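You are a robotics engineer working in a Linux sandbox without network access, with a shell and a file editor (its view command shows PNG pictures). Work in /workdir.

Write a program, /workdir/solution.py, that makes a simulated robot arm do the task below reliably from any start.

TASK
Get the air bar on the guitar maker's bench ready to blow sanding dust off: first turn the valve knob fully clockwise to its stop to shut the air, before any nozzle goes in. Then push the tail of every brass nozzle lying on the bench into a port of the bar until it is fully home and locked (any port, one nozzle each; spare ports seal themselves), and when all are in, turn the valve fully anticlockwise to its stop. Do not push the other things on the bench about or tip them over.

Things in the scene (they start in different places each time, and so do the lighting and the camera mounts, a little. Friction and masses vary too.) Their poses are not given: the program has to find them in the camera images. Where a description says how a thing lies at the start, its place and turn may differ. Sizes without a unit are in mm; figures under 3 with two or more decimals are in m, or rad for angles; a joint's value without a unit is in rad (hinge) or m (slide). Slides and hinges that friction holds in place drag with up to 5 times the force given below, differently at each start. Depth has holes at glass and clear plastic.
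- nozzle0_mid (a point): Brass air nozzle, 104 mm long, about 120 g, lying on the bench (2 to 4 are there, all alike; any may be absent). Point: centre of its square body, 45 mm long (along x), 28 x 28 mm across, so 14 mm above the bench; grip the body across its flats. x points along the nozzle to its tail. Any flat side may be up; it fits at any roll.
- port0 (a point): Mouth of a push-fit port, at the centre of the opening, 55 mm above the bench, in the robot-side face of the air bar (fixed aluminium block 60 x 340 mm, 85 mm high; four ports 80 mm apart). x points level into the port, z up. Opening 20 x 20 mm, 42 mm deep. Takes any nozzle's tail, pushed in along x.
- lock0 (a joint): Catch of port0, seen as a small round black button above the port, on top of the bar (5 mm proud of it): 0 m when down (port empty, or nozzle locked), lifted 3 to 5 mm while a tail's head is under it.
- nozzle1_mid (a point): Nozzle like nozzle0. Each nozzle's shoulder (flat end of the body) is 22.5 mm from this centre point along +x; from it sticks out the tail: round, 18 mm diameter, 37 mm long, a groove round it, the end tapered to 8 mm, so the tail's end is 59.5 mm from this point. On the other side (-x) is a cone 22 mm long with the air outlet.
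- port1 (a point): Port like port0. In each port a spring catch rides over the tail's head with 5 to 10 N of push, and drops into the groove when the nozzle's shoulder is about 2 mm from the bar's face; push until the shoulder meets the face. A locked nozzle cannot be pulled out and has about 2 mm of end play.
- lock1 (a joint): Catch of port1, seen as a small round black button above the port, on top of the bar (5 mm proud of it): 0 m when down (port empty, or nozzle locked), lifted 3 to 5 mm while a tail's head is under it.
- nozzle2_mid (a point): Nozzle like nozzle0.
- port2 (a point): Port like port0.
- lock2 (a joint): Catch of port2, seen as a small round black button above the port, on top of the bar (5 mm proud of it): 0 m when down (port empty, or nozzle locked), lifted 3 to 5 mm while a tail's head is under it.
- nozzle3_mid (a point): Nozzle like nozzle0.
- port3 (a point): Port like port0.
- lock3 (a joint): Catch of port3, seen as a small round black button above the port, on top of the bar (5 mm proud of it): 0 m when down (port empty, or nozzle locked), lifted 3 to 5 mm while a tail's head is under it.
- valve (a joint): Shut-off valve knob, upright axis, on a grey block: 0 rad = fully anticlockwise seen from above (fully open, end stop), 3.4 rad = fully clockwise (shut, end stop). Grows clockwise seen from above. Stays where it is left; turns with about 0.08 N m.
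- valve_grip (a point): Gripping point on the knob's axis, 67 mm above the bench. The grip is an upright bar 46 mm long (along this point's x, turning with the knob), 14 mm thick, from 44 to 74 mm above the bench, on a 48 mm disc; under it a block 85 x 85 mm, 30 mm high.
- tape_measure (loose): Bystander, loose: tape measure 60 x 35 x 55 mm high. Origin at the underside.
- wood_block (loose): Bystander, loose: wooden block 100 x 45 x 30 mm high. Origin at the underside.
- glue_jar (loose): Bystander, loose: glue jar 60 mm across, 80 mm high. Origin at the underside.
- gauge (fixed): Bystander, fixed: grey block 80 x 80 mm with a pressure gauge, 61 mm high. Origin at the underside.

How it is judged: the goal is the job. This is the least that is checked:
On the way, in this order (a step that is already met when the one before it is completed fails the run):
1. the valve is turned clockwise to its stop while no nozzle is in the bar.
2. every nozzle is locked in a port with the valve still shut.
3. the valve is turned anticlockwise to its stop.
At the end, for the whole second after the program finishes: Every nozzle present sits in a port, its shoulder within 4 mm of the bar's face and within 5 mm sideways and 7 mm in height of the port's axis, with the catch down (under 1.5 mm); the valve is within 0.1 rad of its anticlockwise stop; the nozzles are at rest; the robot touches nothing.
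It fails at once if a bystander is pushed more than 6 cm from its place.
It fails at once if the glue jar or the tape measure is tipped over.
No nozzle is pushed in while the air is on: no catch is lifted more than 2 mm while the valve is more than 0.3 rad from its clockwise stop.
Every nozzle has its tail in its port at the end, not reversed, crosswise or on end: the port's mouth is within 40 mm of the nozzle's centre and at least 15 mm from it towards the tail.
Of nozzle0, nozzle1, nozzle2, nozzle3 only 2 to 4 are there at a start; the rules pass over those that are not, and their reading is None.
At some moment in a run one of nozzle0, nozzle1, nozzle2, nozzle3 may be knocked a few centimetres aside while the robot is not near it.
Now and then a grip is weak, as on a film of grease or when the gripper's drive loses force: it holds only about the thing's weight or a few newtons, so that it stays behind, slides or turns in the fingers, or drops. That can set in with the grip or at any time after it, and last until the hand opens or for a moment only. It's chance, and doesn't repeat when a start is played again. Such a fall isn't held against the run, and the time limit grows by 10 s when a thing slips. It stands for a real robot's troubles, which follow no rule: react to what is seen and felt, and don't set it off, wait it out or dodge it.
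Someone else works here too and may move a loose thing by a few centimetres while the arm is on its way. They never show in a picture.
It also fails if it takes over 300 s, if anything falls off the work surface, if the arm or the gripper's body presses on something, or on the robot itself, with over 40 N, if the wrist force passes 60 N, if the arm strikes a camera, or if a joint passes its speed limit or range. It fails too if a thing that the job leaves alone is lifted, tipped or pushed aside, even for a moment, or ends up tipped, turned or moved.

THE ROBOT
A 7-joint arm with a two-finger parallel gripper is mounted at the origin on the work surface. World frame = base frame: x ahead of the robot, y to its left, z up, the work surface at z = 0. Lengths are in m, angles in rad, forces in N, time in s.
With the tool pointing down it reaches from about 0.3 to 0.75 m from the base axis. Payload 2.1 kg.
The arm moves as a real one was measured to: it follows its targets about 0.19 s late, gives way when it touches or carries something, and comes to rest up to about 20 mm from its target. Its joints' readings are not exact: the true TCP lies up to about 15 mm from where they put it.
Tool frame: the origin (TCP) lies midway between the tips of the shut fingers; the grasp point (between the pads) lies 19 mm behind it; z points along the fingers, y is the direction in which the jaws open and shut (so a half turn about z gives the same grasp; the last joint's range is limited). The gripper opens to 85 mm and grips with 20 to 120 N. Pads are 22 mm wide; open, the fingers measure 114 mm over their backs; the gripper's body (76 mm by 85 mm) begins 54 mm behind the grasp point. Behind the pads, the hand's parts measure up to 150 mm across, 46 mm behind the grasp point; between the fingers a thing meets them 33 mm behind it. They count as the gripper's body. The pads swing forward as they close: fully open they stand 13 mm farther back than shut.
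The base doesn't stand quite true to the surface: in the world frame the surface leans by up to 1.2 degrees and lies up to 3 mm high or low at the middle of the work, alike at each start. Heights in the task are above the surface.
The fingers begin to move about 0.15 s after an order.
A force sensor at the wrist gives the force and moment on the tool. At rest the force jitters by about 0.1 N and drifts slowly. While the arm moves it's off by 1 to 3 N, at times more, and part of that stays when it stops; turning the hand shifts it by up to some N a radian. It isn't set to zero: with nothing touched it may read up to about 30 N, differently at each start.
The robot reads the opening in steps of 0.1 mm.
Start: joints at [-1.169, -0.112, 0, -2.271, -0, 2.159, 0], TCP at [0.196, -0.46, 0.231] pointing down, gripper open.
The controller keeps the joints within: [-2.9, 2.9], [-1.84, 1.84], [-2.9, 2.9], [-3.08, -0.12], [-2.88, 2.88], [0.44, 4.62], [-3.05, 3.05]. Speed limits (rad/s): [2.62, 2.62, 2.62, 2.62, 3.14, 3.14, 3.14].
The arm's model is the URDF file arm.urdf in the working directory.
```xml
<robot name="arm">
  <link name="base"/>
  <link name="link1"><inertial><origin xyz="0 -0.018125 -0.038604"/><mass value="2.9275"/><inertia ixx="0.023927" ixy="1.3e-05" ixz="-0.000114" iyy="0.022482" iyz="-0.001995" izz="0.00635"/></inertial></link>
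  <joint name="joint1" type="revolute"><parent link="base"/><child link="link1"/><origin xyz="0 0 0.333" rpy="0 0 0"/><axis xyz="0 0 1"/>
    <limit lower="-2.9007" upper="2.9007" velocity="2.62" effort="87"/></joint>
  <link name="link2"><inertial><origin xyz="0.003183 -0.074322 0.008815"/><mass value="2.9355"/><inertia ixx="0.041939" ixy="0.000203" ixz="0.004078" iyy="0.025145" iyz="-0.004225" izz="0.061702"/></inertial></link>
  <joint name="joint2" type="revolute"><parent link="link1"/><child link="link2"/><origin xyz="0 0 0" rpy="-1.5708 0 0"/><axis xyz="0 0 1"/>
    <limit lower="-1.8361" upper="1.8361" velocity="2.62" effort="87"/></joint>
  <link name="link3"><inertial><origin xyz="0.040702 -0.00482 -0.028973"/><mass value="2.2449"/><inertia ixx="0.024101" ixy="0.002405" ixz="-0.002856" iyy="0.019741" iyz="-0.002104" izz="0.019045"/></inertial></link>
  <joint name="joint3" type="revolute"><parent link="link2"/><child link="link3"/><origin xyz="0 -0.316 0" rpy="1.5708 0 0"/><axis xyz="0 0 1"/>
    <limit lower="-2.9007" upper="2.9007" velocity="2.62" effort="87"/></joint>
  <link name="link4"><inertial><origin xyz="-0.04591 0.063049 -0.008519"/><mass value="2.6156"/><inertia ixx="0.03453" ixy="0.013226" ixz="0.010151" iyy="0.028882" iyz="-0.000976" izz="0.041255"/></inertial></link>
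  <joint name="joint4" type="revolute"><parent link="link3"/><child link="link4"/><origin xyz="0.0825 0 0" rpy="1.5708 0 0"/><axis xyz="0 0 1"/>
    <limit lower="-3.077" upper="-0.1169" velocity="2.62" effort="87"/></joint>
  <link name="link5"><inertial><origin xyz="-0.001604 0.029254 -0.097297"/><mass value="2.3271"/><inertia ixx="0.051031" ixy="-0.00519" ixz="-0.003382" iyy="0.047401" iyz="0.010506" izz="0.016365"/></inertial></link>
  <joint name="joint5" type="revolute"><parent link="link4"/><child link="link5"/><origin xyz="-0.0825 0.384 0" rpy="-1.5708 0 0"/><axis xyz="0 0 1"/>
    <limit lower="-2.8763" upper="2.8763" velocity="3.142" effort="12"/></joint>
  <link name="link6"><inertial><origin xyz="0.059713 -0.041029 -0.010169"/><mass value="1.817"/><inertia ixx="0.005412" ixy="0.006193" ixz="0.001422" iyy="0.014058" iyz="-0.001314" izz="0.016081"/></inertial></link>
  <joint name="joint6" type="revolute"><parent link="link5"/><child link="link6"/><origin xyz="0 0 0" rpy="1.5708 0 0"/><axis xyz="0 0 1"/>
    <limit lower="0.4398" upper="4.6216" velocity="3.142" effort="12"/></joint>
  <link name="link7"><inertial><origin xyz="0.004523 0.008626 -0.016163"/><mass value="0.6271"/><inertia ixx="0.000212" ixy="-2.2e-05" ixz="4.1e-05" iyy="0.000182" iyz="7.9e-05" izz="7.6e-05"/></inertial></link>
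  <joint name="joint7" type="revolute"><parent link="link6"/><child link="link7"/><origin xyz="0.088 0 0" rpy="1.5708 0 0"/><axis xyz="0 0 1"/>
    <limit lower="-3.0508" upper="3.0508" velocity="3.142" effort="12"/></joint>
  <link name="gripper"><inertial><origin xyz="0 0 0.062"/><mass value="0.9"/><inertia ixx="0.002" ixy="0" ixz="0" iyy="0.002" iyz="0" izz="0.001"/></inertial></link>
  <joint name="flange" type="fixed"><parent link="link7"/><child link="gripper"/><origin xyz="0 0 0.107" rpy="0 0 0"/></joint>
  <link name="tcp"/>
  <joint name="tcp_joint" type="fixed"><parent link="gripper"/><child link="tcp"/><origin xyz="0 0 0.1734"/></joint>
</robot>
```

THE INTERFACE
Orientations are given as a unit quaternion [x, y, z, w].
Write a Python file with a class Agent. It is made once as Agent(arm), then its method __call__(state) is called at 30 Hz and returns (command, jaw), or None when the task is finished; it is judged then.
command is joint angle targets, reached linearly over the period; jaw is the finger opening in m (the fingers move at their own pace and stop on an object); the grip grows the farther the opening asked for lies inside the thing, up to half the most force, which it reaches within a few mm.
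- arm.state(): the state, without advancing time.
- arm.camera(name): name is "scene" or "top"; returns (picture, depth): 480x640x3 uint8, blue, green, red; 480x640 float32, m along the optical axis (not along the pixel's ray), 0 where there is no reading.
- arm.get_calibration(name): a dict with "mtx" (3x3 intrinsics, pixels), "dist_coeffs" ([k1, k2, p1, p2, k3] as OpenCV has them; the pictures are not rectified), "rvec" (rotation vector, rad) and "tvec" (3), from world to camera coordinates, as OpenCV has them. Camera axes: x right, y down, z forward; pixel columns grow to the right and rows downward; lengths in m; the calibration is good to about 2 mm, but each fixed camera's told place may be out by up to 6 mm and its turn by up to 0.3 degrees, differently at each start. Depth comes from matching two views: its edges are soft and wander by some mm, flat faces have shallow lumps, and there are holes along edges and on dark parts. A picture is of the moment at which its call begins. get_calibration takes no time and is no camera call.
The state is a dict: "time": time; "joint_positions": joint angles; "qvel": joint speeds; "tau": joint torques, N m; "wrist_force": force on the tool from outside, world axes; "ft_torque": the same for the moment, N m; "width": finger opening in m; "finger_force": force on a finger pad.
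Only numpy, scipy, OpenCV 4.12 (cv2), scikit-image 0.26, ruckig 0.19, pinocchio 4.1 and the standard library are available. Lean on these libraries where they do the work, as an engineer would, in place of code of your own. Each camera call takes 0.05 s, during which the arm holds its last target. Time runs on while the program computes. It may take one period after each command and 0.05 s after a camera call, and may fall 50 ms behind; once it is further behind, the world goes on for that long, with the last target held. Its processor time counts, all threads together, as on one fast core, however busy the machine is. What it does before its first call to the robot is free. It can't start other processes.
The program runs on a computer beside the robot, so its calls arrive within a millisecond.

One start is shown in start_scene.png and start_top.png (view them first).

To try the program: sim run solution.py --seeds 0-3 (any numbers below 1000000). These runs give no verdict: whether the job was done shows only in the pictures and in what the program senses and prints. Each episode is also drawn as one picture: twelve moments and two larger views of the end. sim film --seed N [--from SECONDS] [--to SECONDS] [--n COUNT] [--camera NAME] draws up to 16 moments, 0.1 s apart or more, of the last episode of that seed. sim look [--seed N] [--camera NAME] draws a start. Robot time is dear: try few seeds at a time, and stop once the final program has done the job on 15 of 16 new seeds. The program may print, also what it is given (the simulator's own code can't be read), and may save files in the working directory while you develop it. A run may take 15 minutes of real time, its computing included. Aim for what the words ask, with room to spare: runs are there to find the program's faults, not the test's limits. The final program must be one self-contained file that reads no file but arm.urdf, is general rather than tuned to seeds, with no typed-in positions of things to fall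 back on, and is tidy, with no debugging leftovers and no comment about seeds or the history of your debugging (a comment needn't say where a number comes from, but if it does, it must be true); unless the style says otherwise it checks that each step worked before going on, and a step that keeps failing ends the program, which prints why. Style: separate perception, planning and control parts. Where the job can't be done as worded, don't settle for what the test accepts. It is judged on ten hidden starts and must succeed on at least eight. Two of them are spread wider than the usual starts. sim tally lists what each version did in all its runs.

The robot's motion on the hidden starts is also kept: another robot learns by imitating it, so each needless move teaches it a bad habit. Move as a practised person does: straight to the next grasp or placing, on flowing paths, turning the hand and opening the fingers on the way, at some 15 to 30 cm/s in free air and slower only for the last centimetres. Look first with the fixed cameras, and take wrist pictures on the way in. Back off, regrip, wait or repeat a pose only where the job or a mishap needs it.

View /workdir/start_scene.png

View /workdir/start_top.png

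```bash
cd /workdir; ls -la; sim --help; sim run --help; nproc; python3 --version; cat arm.urdf | head -5
```

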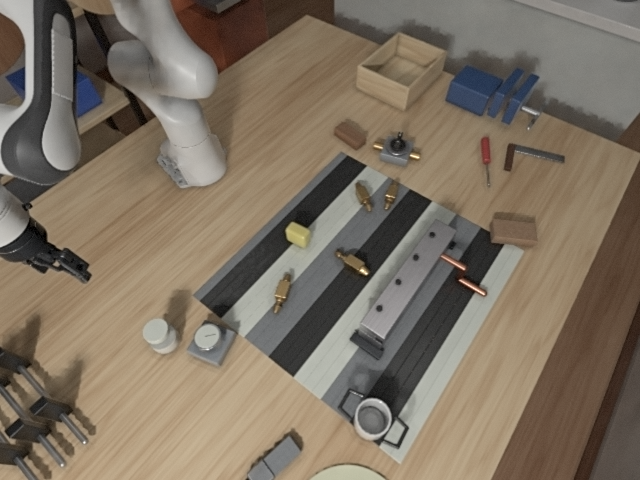

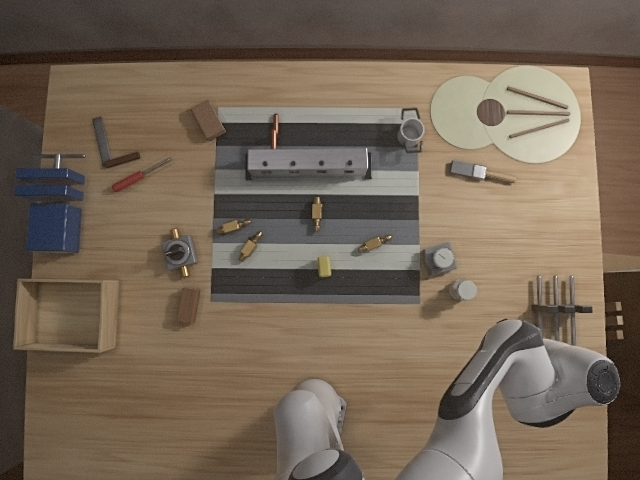

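```text
total 832
drwxr-xr-x  3 agent agent   4096 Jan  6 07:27 .
drwxr-xr-x 23 root  root    4096 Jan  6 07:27 ..
-rw-r--r--  1 agent agent   3548 Jan  1  1970 arm.urdf
drwxr-xr-x  2 agent agent   4096 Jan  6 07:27 pics
-rw-r--r--  1 agent agent 419884 Jan  1  1970 start_scene.png
-rw-r--r--  1 agent agent 412527 Jan  1  1970 start_top.png
usage: sim [-h] {run,look,film,tally} ...

positional arguments:
  {run,look,film,tally}

options:
  -h, --help            show this help message and exit
usage: sim run [-h] [--seeds SEEDS] [--film] program

positional arguments:
  program

options:
  -h, --help     show this help message and exit
  --seeds SEEDS
  --film
4
Python 3.13.15
<robot name="arm">
  <link name="base"/>
  <link name="link1"><inertial><origin xyz="0 -0.018125 -0.038604"/><mass value="2.9275"/><inertia ixx="0.023927" ixy="1.3e-05" ixz="-0.000114" iyy="0.022482" iyz="-0.001995" izz="0.00635"/></inertial></link>
  <joint name="joint1" type="revolute"><parent link="base"/><child link="link1"/><origin xyz="0 0 0.333" rpy="0 0 0"/><axis xyz="0 0 1"/>
    <limit lower="-2.9007" upper="2.9007" velocity="2.62" effort="87"/></joint>
```

```bash
cd /workdir; sim look --help; sim film --help; sim tally; ls pics; mkdir -p data
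cat > grab.py <<'E'
import numpy as np, pickle, os, time
class Agent:
    def __init__(s, arm):
        s.arm=arm
    def __call__(s, st):
        d={'st':st}
        for n in ('scene','top'):
            d[n]=[s.arm.camera(n) for _ in range(3)]
            d[n+'_cal']=s.arm.get_calibration(n)
        k=len(os.listdir('data'))
        pickle.dump(d,open(f'data/g{k}.pkl','wb'))
        print(k,st, d['scene_cal'], d['top_cal'])
        return None
E
sim run grab.py --seeds 0-0; ls data pics
```

```text
usage: sim look [-h] [--seed SEED] [--camera CAMERA]

options:
  -h, --help       show this help message and exit
  --seed SEED
  --camera CAMERA
usage: sim film [-h] [--seed SEED] [--from START] [--to STOP] [--n N]
                [--camera CAMERA]

options:
  -h, --help       show this help message and exit
  --seed SEED
  --from START
  --to STOP
  --n N
  --camera CAMERA
no runs yet
seed 0: ran (1.6 s)
  peaks (forces smoothed over 0.04 s; joint_speed as a share of its limit): {'wrist_N': 0.04, 'joint_speed': 0.0}
  printed:
    0 {'time': 0.0, 'joint_positions': array([-1.16900326e+00, -1.08779493e-01,  5.88325354e-06, -2.27012289e+00,
           -1.54082467e-07,  2.15930194e+00,  5.64829769e-06]), 'qvel': array([-0.00107777, -0.00019145, -0.00061744, -0.00037851,  0.00017097,
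            0.00162677,  0.00149217]), 'tau': array([ 3.74303767e-01, -2.71288373e+01,  2.97068238e-01,  2.29595410e+01,
            6.67910515e-01,  2.42132981e+00, -2.48135017e-02]), 'wrist_force': array([ 2.98257555,  5.56919862, -9.31798961]), 'ft_torque': array([ 0.16648766, -0.01128644,  0.04372831]), 'finger_force': 0.0, 'width': 0.085386} {'mtx': array([[395.22537922,   0.        , 326.07318065],
           [  0.        , 395.22537922, 244.43918253],
           [  0.        ,   0.        ,   1.        ]]), 'dist_coeffs': array([-0.00835751,  0.        ,  0.        ,  0.        ,  0.        ]), 'rvec': array([ 2.46493175,  0.82272035, -0.25580202]), 'tvec': array([-0.36322601, -0.21823088,  1.21466287])} {'mtx': array([[410.87343353,   0.        , 320.68779637],
           [  0.        , 410.87343353, 241.62168806],
           [  0.        ,   0.        ,   1.        ]]), 'dist_coeffs': array([-0.06104293,  0.        ,  0.        ,  0.        ,  0.        ]), 'rvec': array([ 2.16139491, -2.17646955,  0.12418446]), 'tvec': array([-0.03111894,  0.48979693,  1.15624223])}
1 run
data:
g0.pkl

pics:
```

```bash
cd /workdir; sed -i 's/print(k,st.*/print(k)/' grab.py; for s in 1 2 3 4 5 6 7 8 9 10 11; do sim run grab.py --seeds $s | grep -A1 printed | tail -1; done; ls data pics; cat > mont.py <<'E'
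import pickle,cv2,numpy as np
for n in ('top','scene'):
    ims=[pickle.load(open(f'data/g{k}.pkl','rb'))[n][0][0] for k in range(12)]
    for j in range(2):
        cv2.imwrite(f'm_{n}{j}.png',np.vstack([np.hstack(ims[j*6+i*3:j*6+i*3+3]) for i in range(2)]))
E
python3 mont.py
```

```text
    1
    2
    3
    4
    5
    6
    7
    8
    9
    10
    11
data:
g0.pkl
g1.pkl
g10.pkl
g11.pkl
g2.pkl
g3.pkl
g4.pkl
g5.pkl
g6.pkl
g7.pkl
g8.pkl
g9.pkl

pics:
```

View /workdir/m_top0.png

View /workdir/m_top1.png

View /workdir/m_scene0.png

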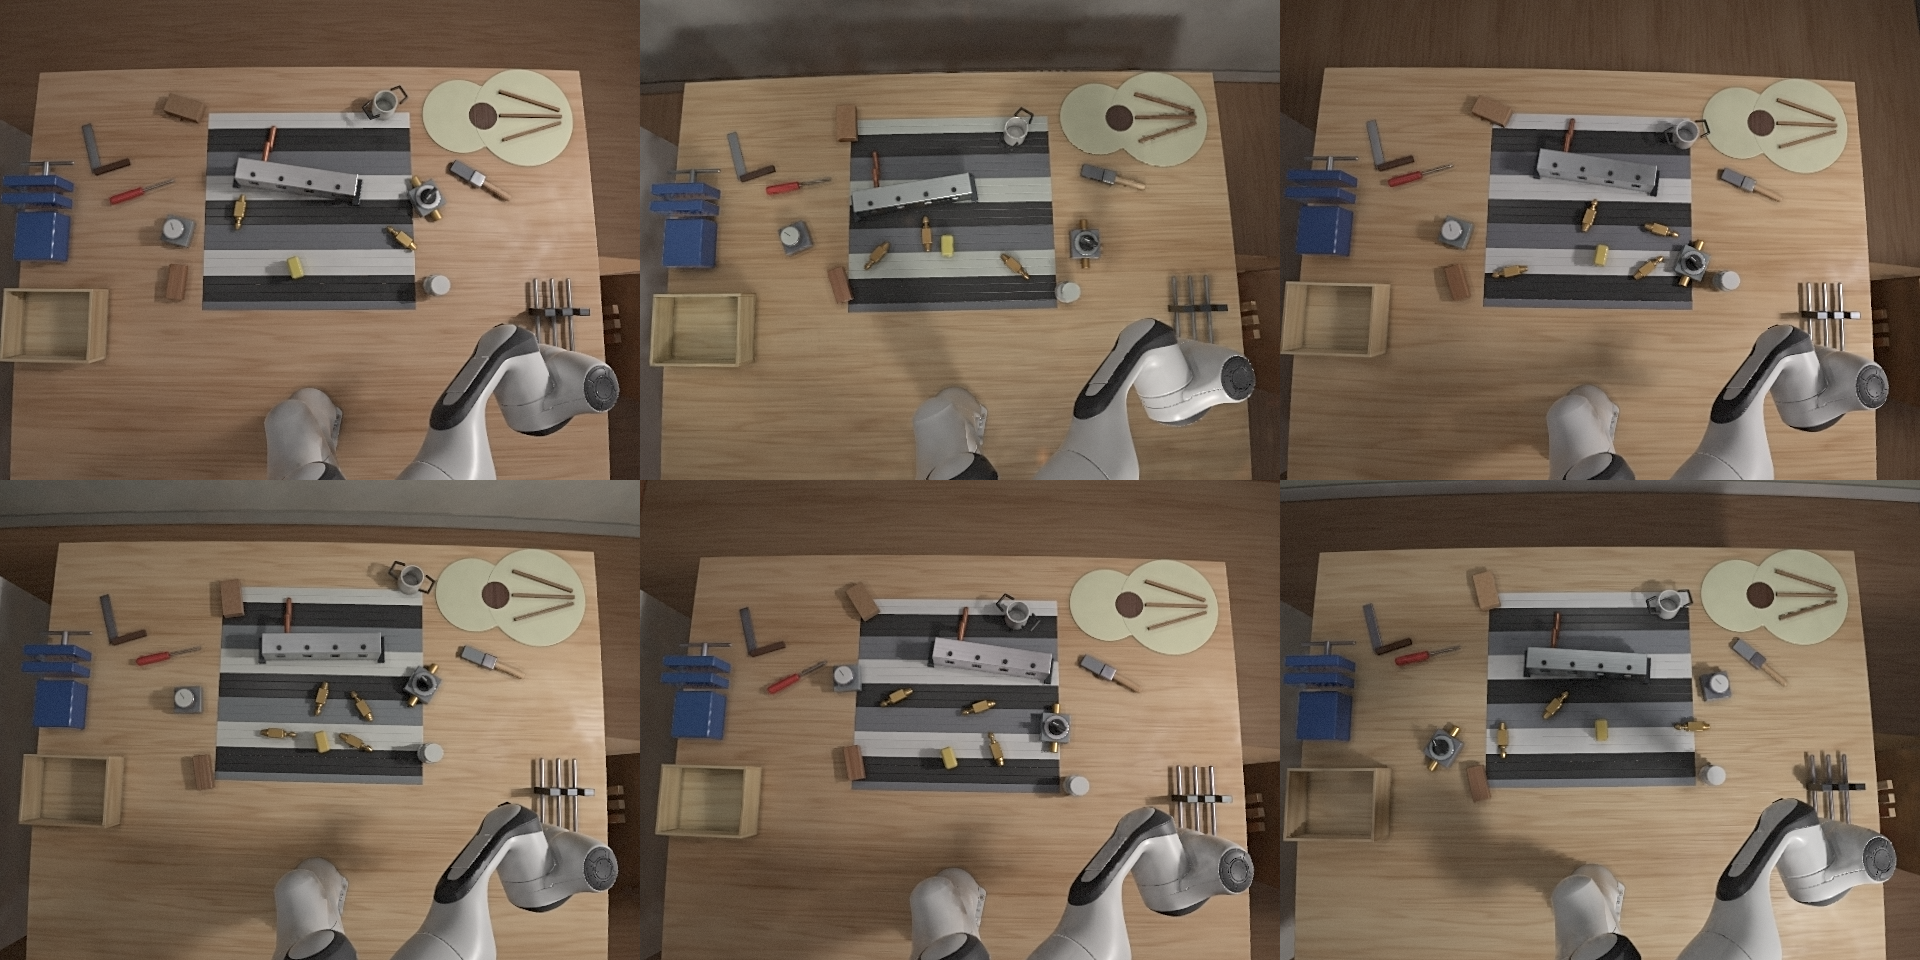

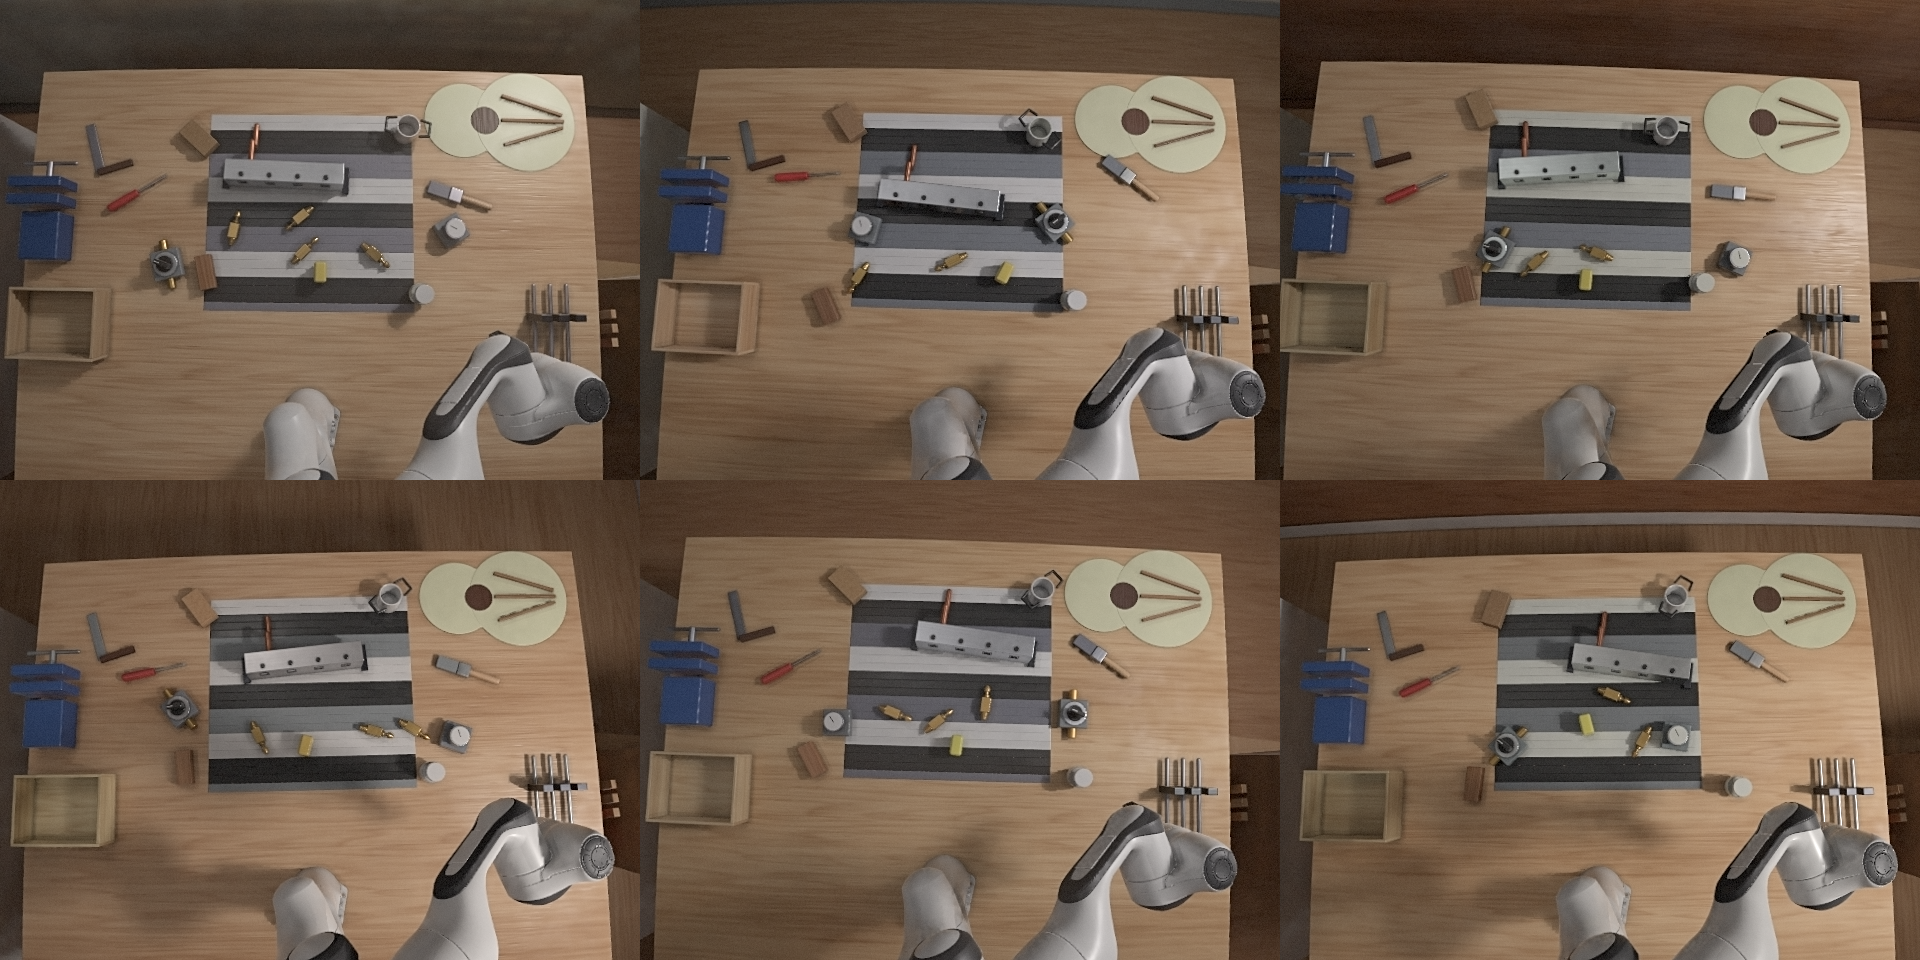

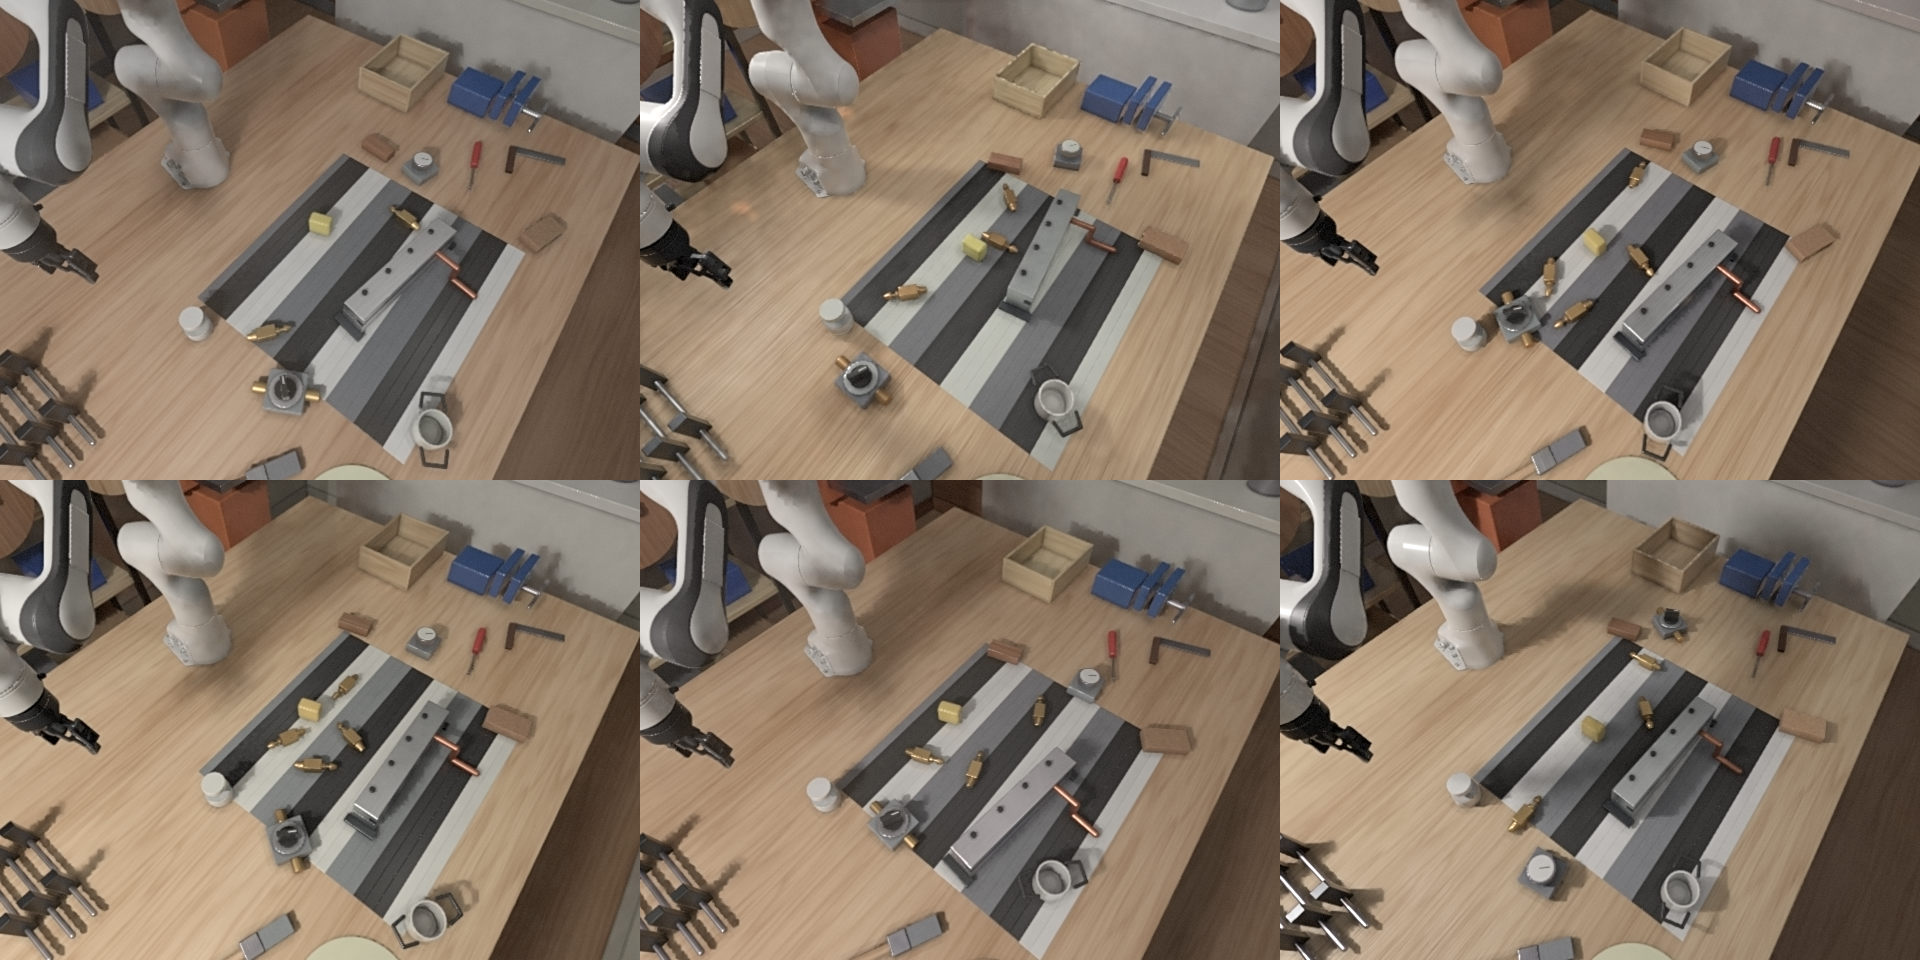

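```bash
cd /workdir; cat > u.py <<'E'
import pickle,cv2,numpy as np
def cloud(dep,cal):
    K=cal['mtx'];R=cv2.Rodrigues(cal['rvec'])[0];t=cal['tvec']
    u,v=np.meshgrid(np.arange(640.),np.arange(480.))
    n=cv2.undistortPoints(np.stack([u,v],-1).reshape(-1,1,2),K,cal['dist_coeffs']).reshape(480,640,2)
    P=np.dstack([n*dep[...,None],dep])
    return (P-t)@R
def proj(P,cal):
    return cv2.projectPoints(np.asarray(P,float).reshape(-1,3),cal['rvec'],cal['tvec'],cal['mtx'],cal['dist_coeffs'])[0].reshape(-1,2)
E
cat > v1.py <<'E'
from u import *
d=pickle.load(open('data/g3.pkl','rb'))
rows=[]
for n,(x0,y0) in (('top',(220,125)),('scene',(230,200))):
    cal=d[n+'_cal'];R=cv2.Rodrigues(cal['rvec'])[0];print(n,-R.T@cal['tvec'])
    im,dep=d[n][0];P=cloud(dep,cal)
    z=P[...,2];c=cv2.applyColorMap(np.clip((z+.015)/.115*255,0,255).astype('u1'),cv2.COLORMAP_TURBO);c[dep==0]=0
    rows.append(np.hstack([cv2.resize(a[y0:y0+(160 if n=='top' else 200),x0:x0+240],None,fx=4,fy=4,interpolation=cv2.INTER_NEAREST if a is c else cv2.INTER_CUBIC) for a in (im,c)]))
    d2=d[n][1][1];m=(dep>0)&(d2>0);print('temporal',np.median(abs(dep-d2)[m]),np.std(im.astype(float)-d[n][1][0]))
cv2.imwrite('v.png',np.vstack(rows))
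for k in range(12):
  d=pickle.load(open(f'data/g{k}.pkl','rb'))
  for n in ('top','scene'):
    cal=d[n+'_cal'];P=cloud(d[n][0][1],cal).reshape(-1,3)
    P=P[(P[:,0]>.2)&(P[:,0]<.8)&(abs(P[:,1])<.45)&(abs(P[:,2])<.02)]
    A=np.c_[P[:,0]-.5,P[:,1],np.ones(len(P))];m=np.ones(len(P),bool)
    for i in range(5):
        c=np.linalg.lstsq(A[m],P[m,2],rcond=None)[0];r=P[:,2]-A@c;m=abs(r)<2.5*r[m].std()
    print(k,n,np.round(c*1000,1),round(r[m].std()*1000,2),end=' | ')
  print()
E
python3 v1.py
```

View /workdir/v.png

```text
top [ 0.36951099 -0.01560604  1.2295887 ]
temporal 0.0027650595 3.2068761915100445
scene [ 0.82084436 -0.44825319  0.89143759]
temporal 0.0021790266 2.176195054895459
0 top [-13.   -2.6   8.3] 2.59 | 0 scene [-17.3  -0.    4.3] 1.92 | 
1 top [-13.6   1.1  -3.9] 2.71 | 1 scene [-12.2  -0.5  -3.9] 1.91 | 
2 top [-8.9 -3.7 -1.2] 2.75 | 2 scene [-13.    1.6  -2. ] 1.9 | 
3 top [-13.9  -6.8  -1.9] 2.76 | 3 scene [-12.   -4.6  -4.4] 1.94 | 
4 top [-13.9  -4.6  -1.9] 2.68 | 4 scene [-15.9  -2.3   0.3] 1.96 | 
5 top [-13.5  -3.2  -2.4] 2.64 | 5 scene [-15.6  -5.7  -4.1] 1.95 | 
6 top [-11.7  -8.4   0.1] 2.63 | 6 scene [-11.   -3.4   1.7] 1.95 | 
7 top [-9.2 -4.6 -2.2] 2.6 | 7 scene [-15.9  -2.1   0.7] 1.84 | 
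8 top [-12.9  -4.    0.3] 2.63 | 8 scene [-10.1  -7.   -4.4] 1.88 | 
9 top [-11.9  -4.5   0.2] 2.65 | 9 scene [-10.8   1.   -1.8] 1.89 | 
10 top [-13.9  -0.8  -0. ] 2.7 | 10 scene [-9.7 -1.6  5.6] 1.91 | 
11 top [-16.6  -4.7   2.5] 2.74 | 11 scene [-16.   -4.1  -1.9] 1.91 |
```

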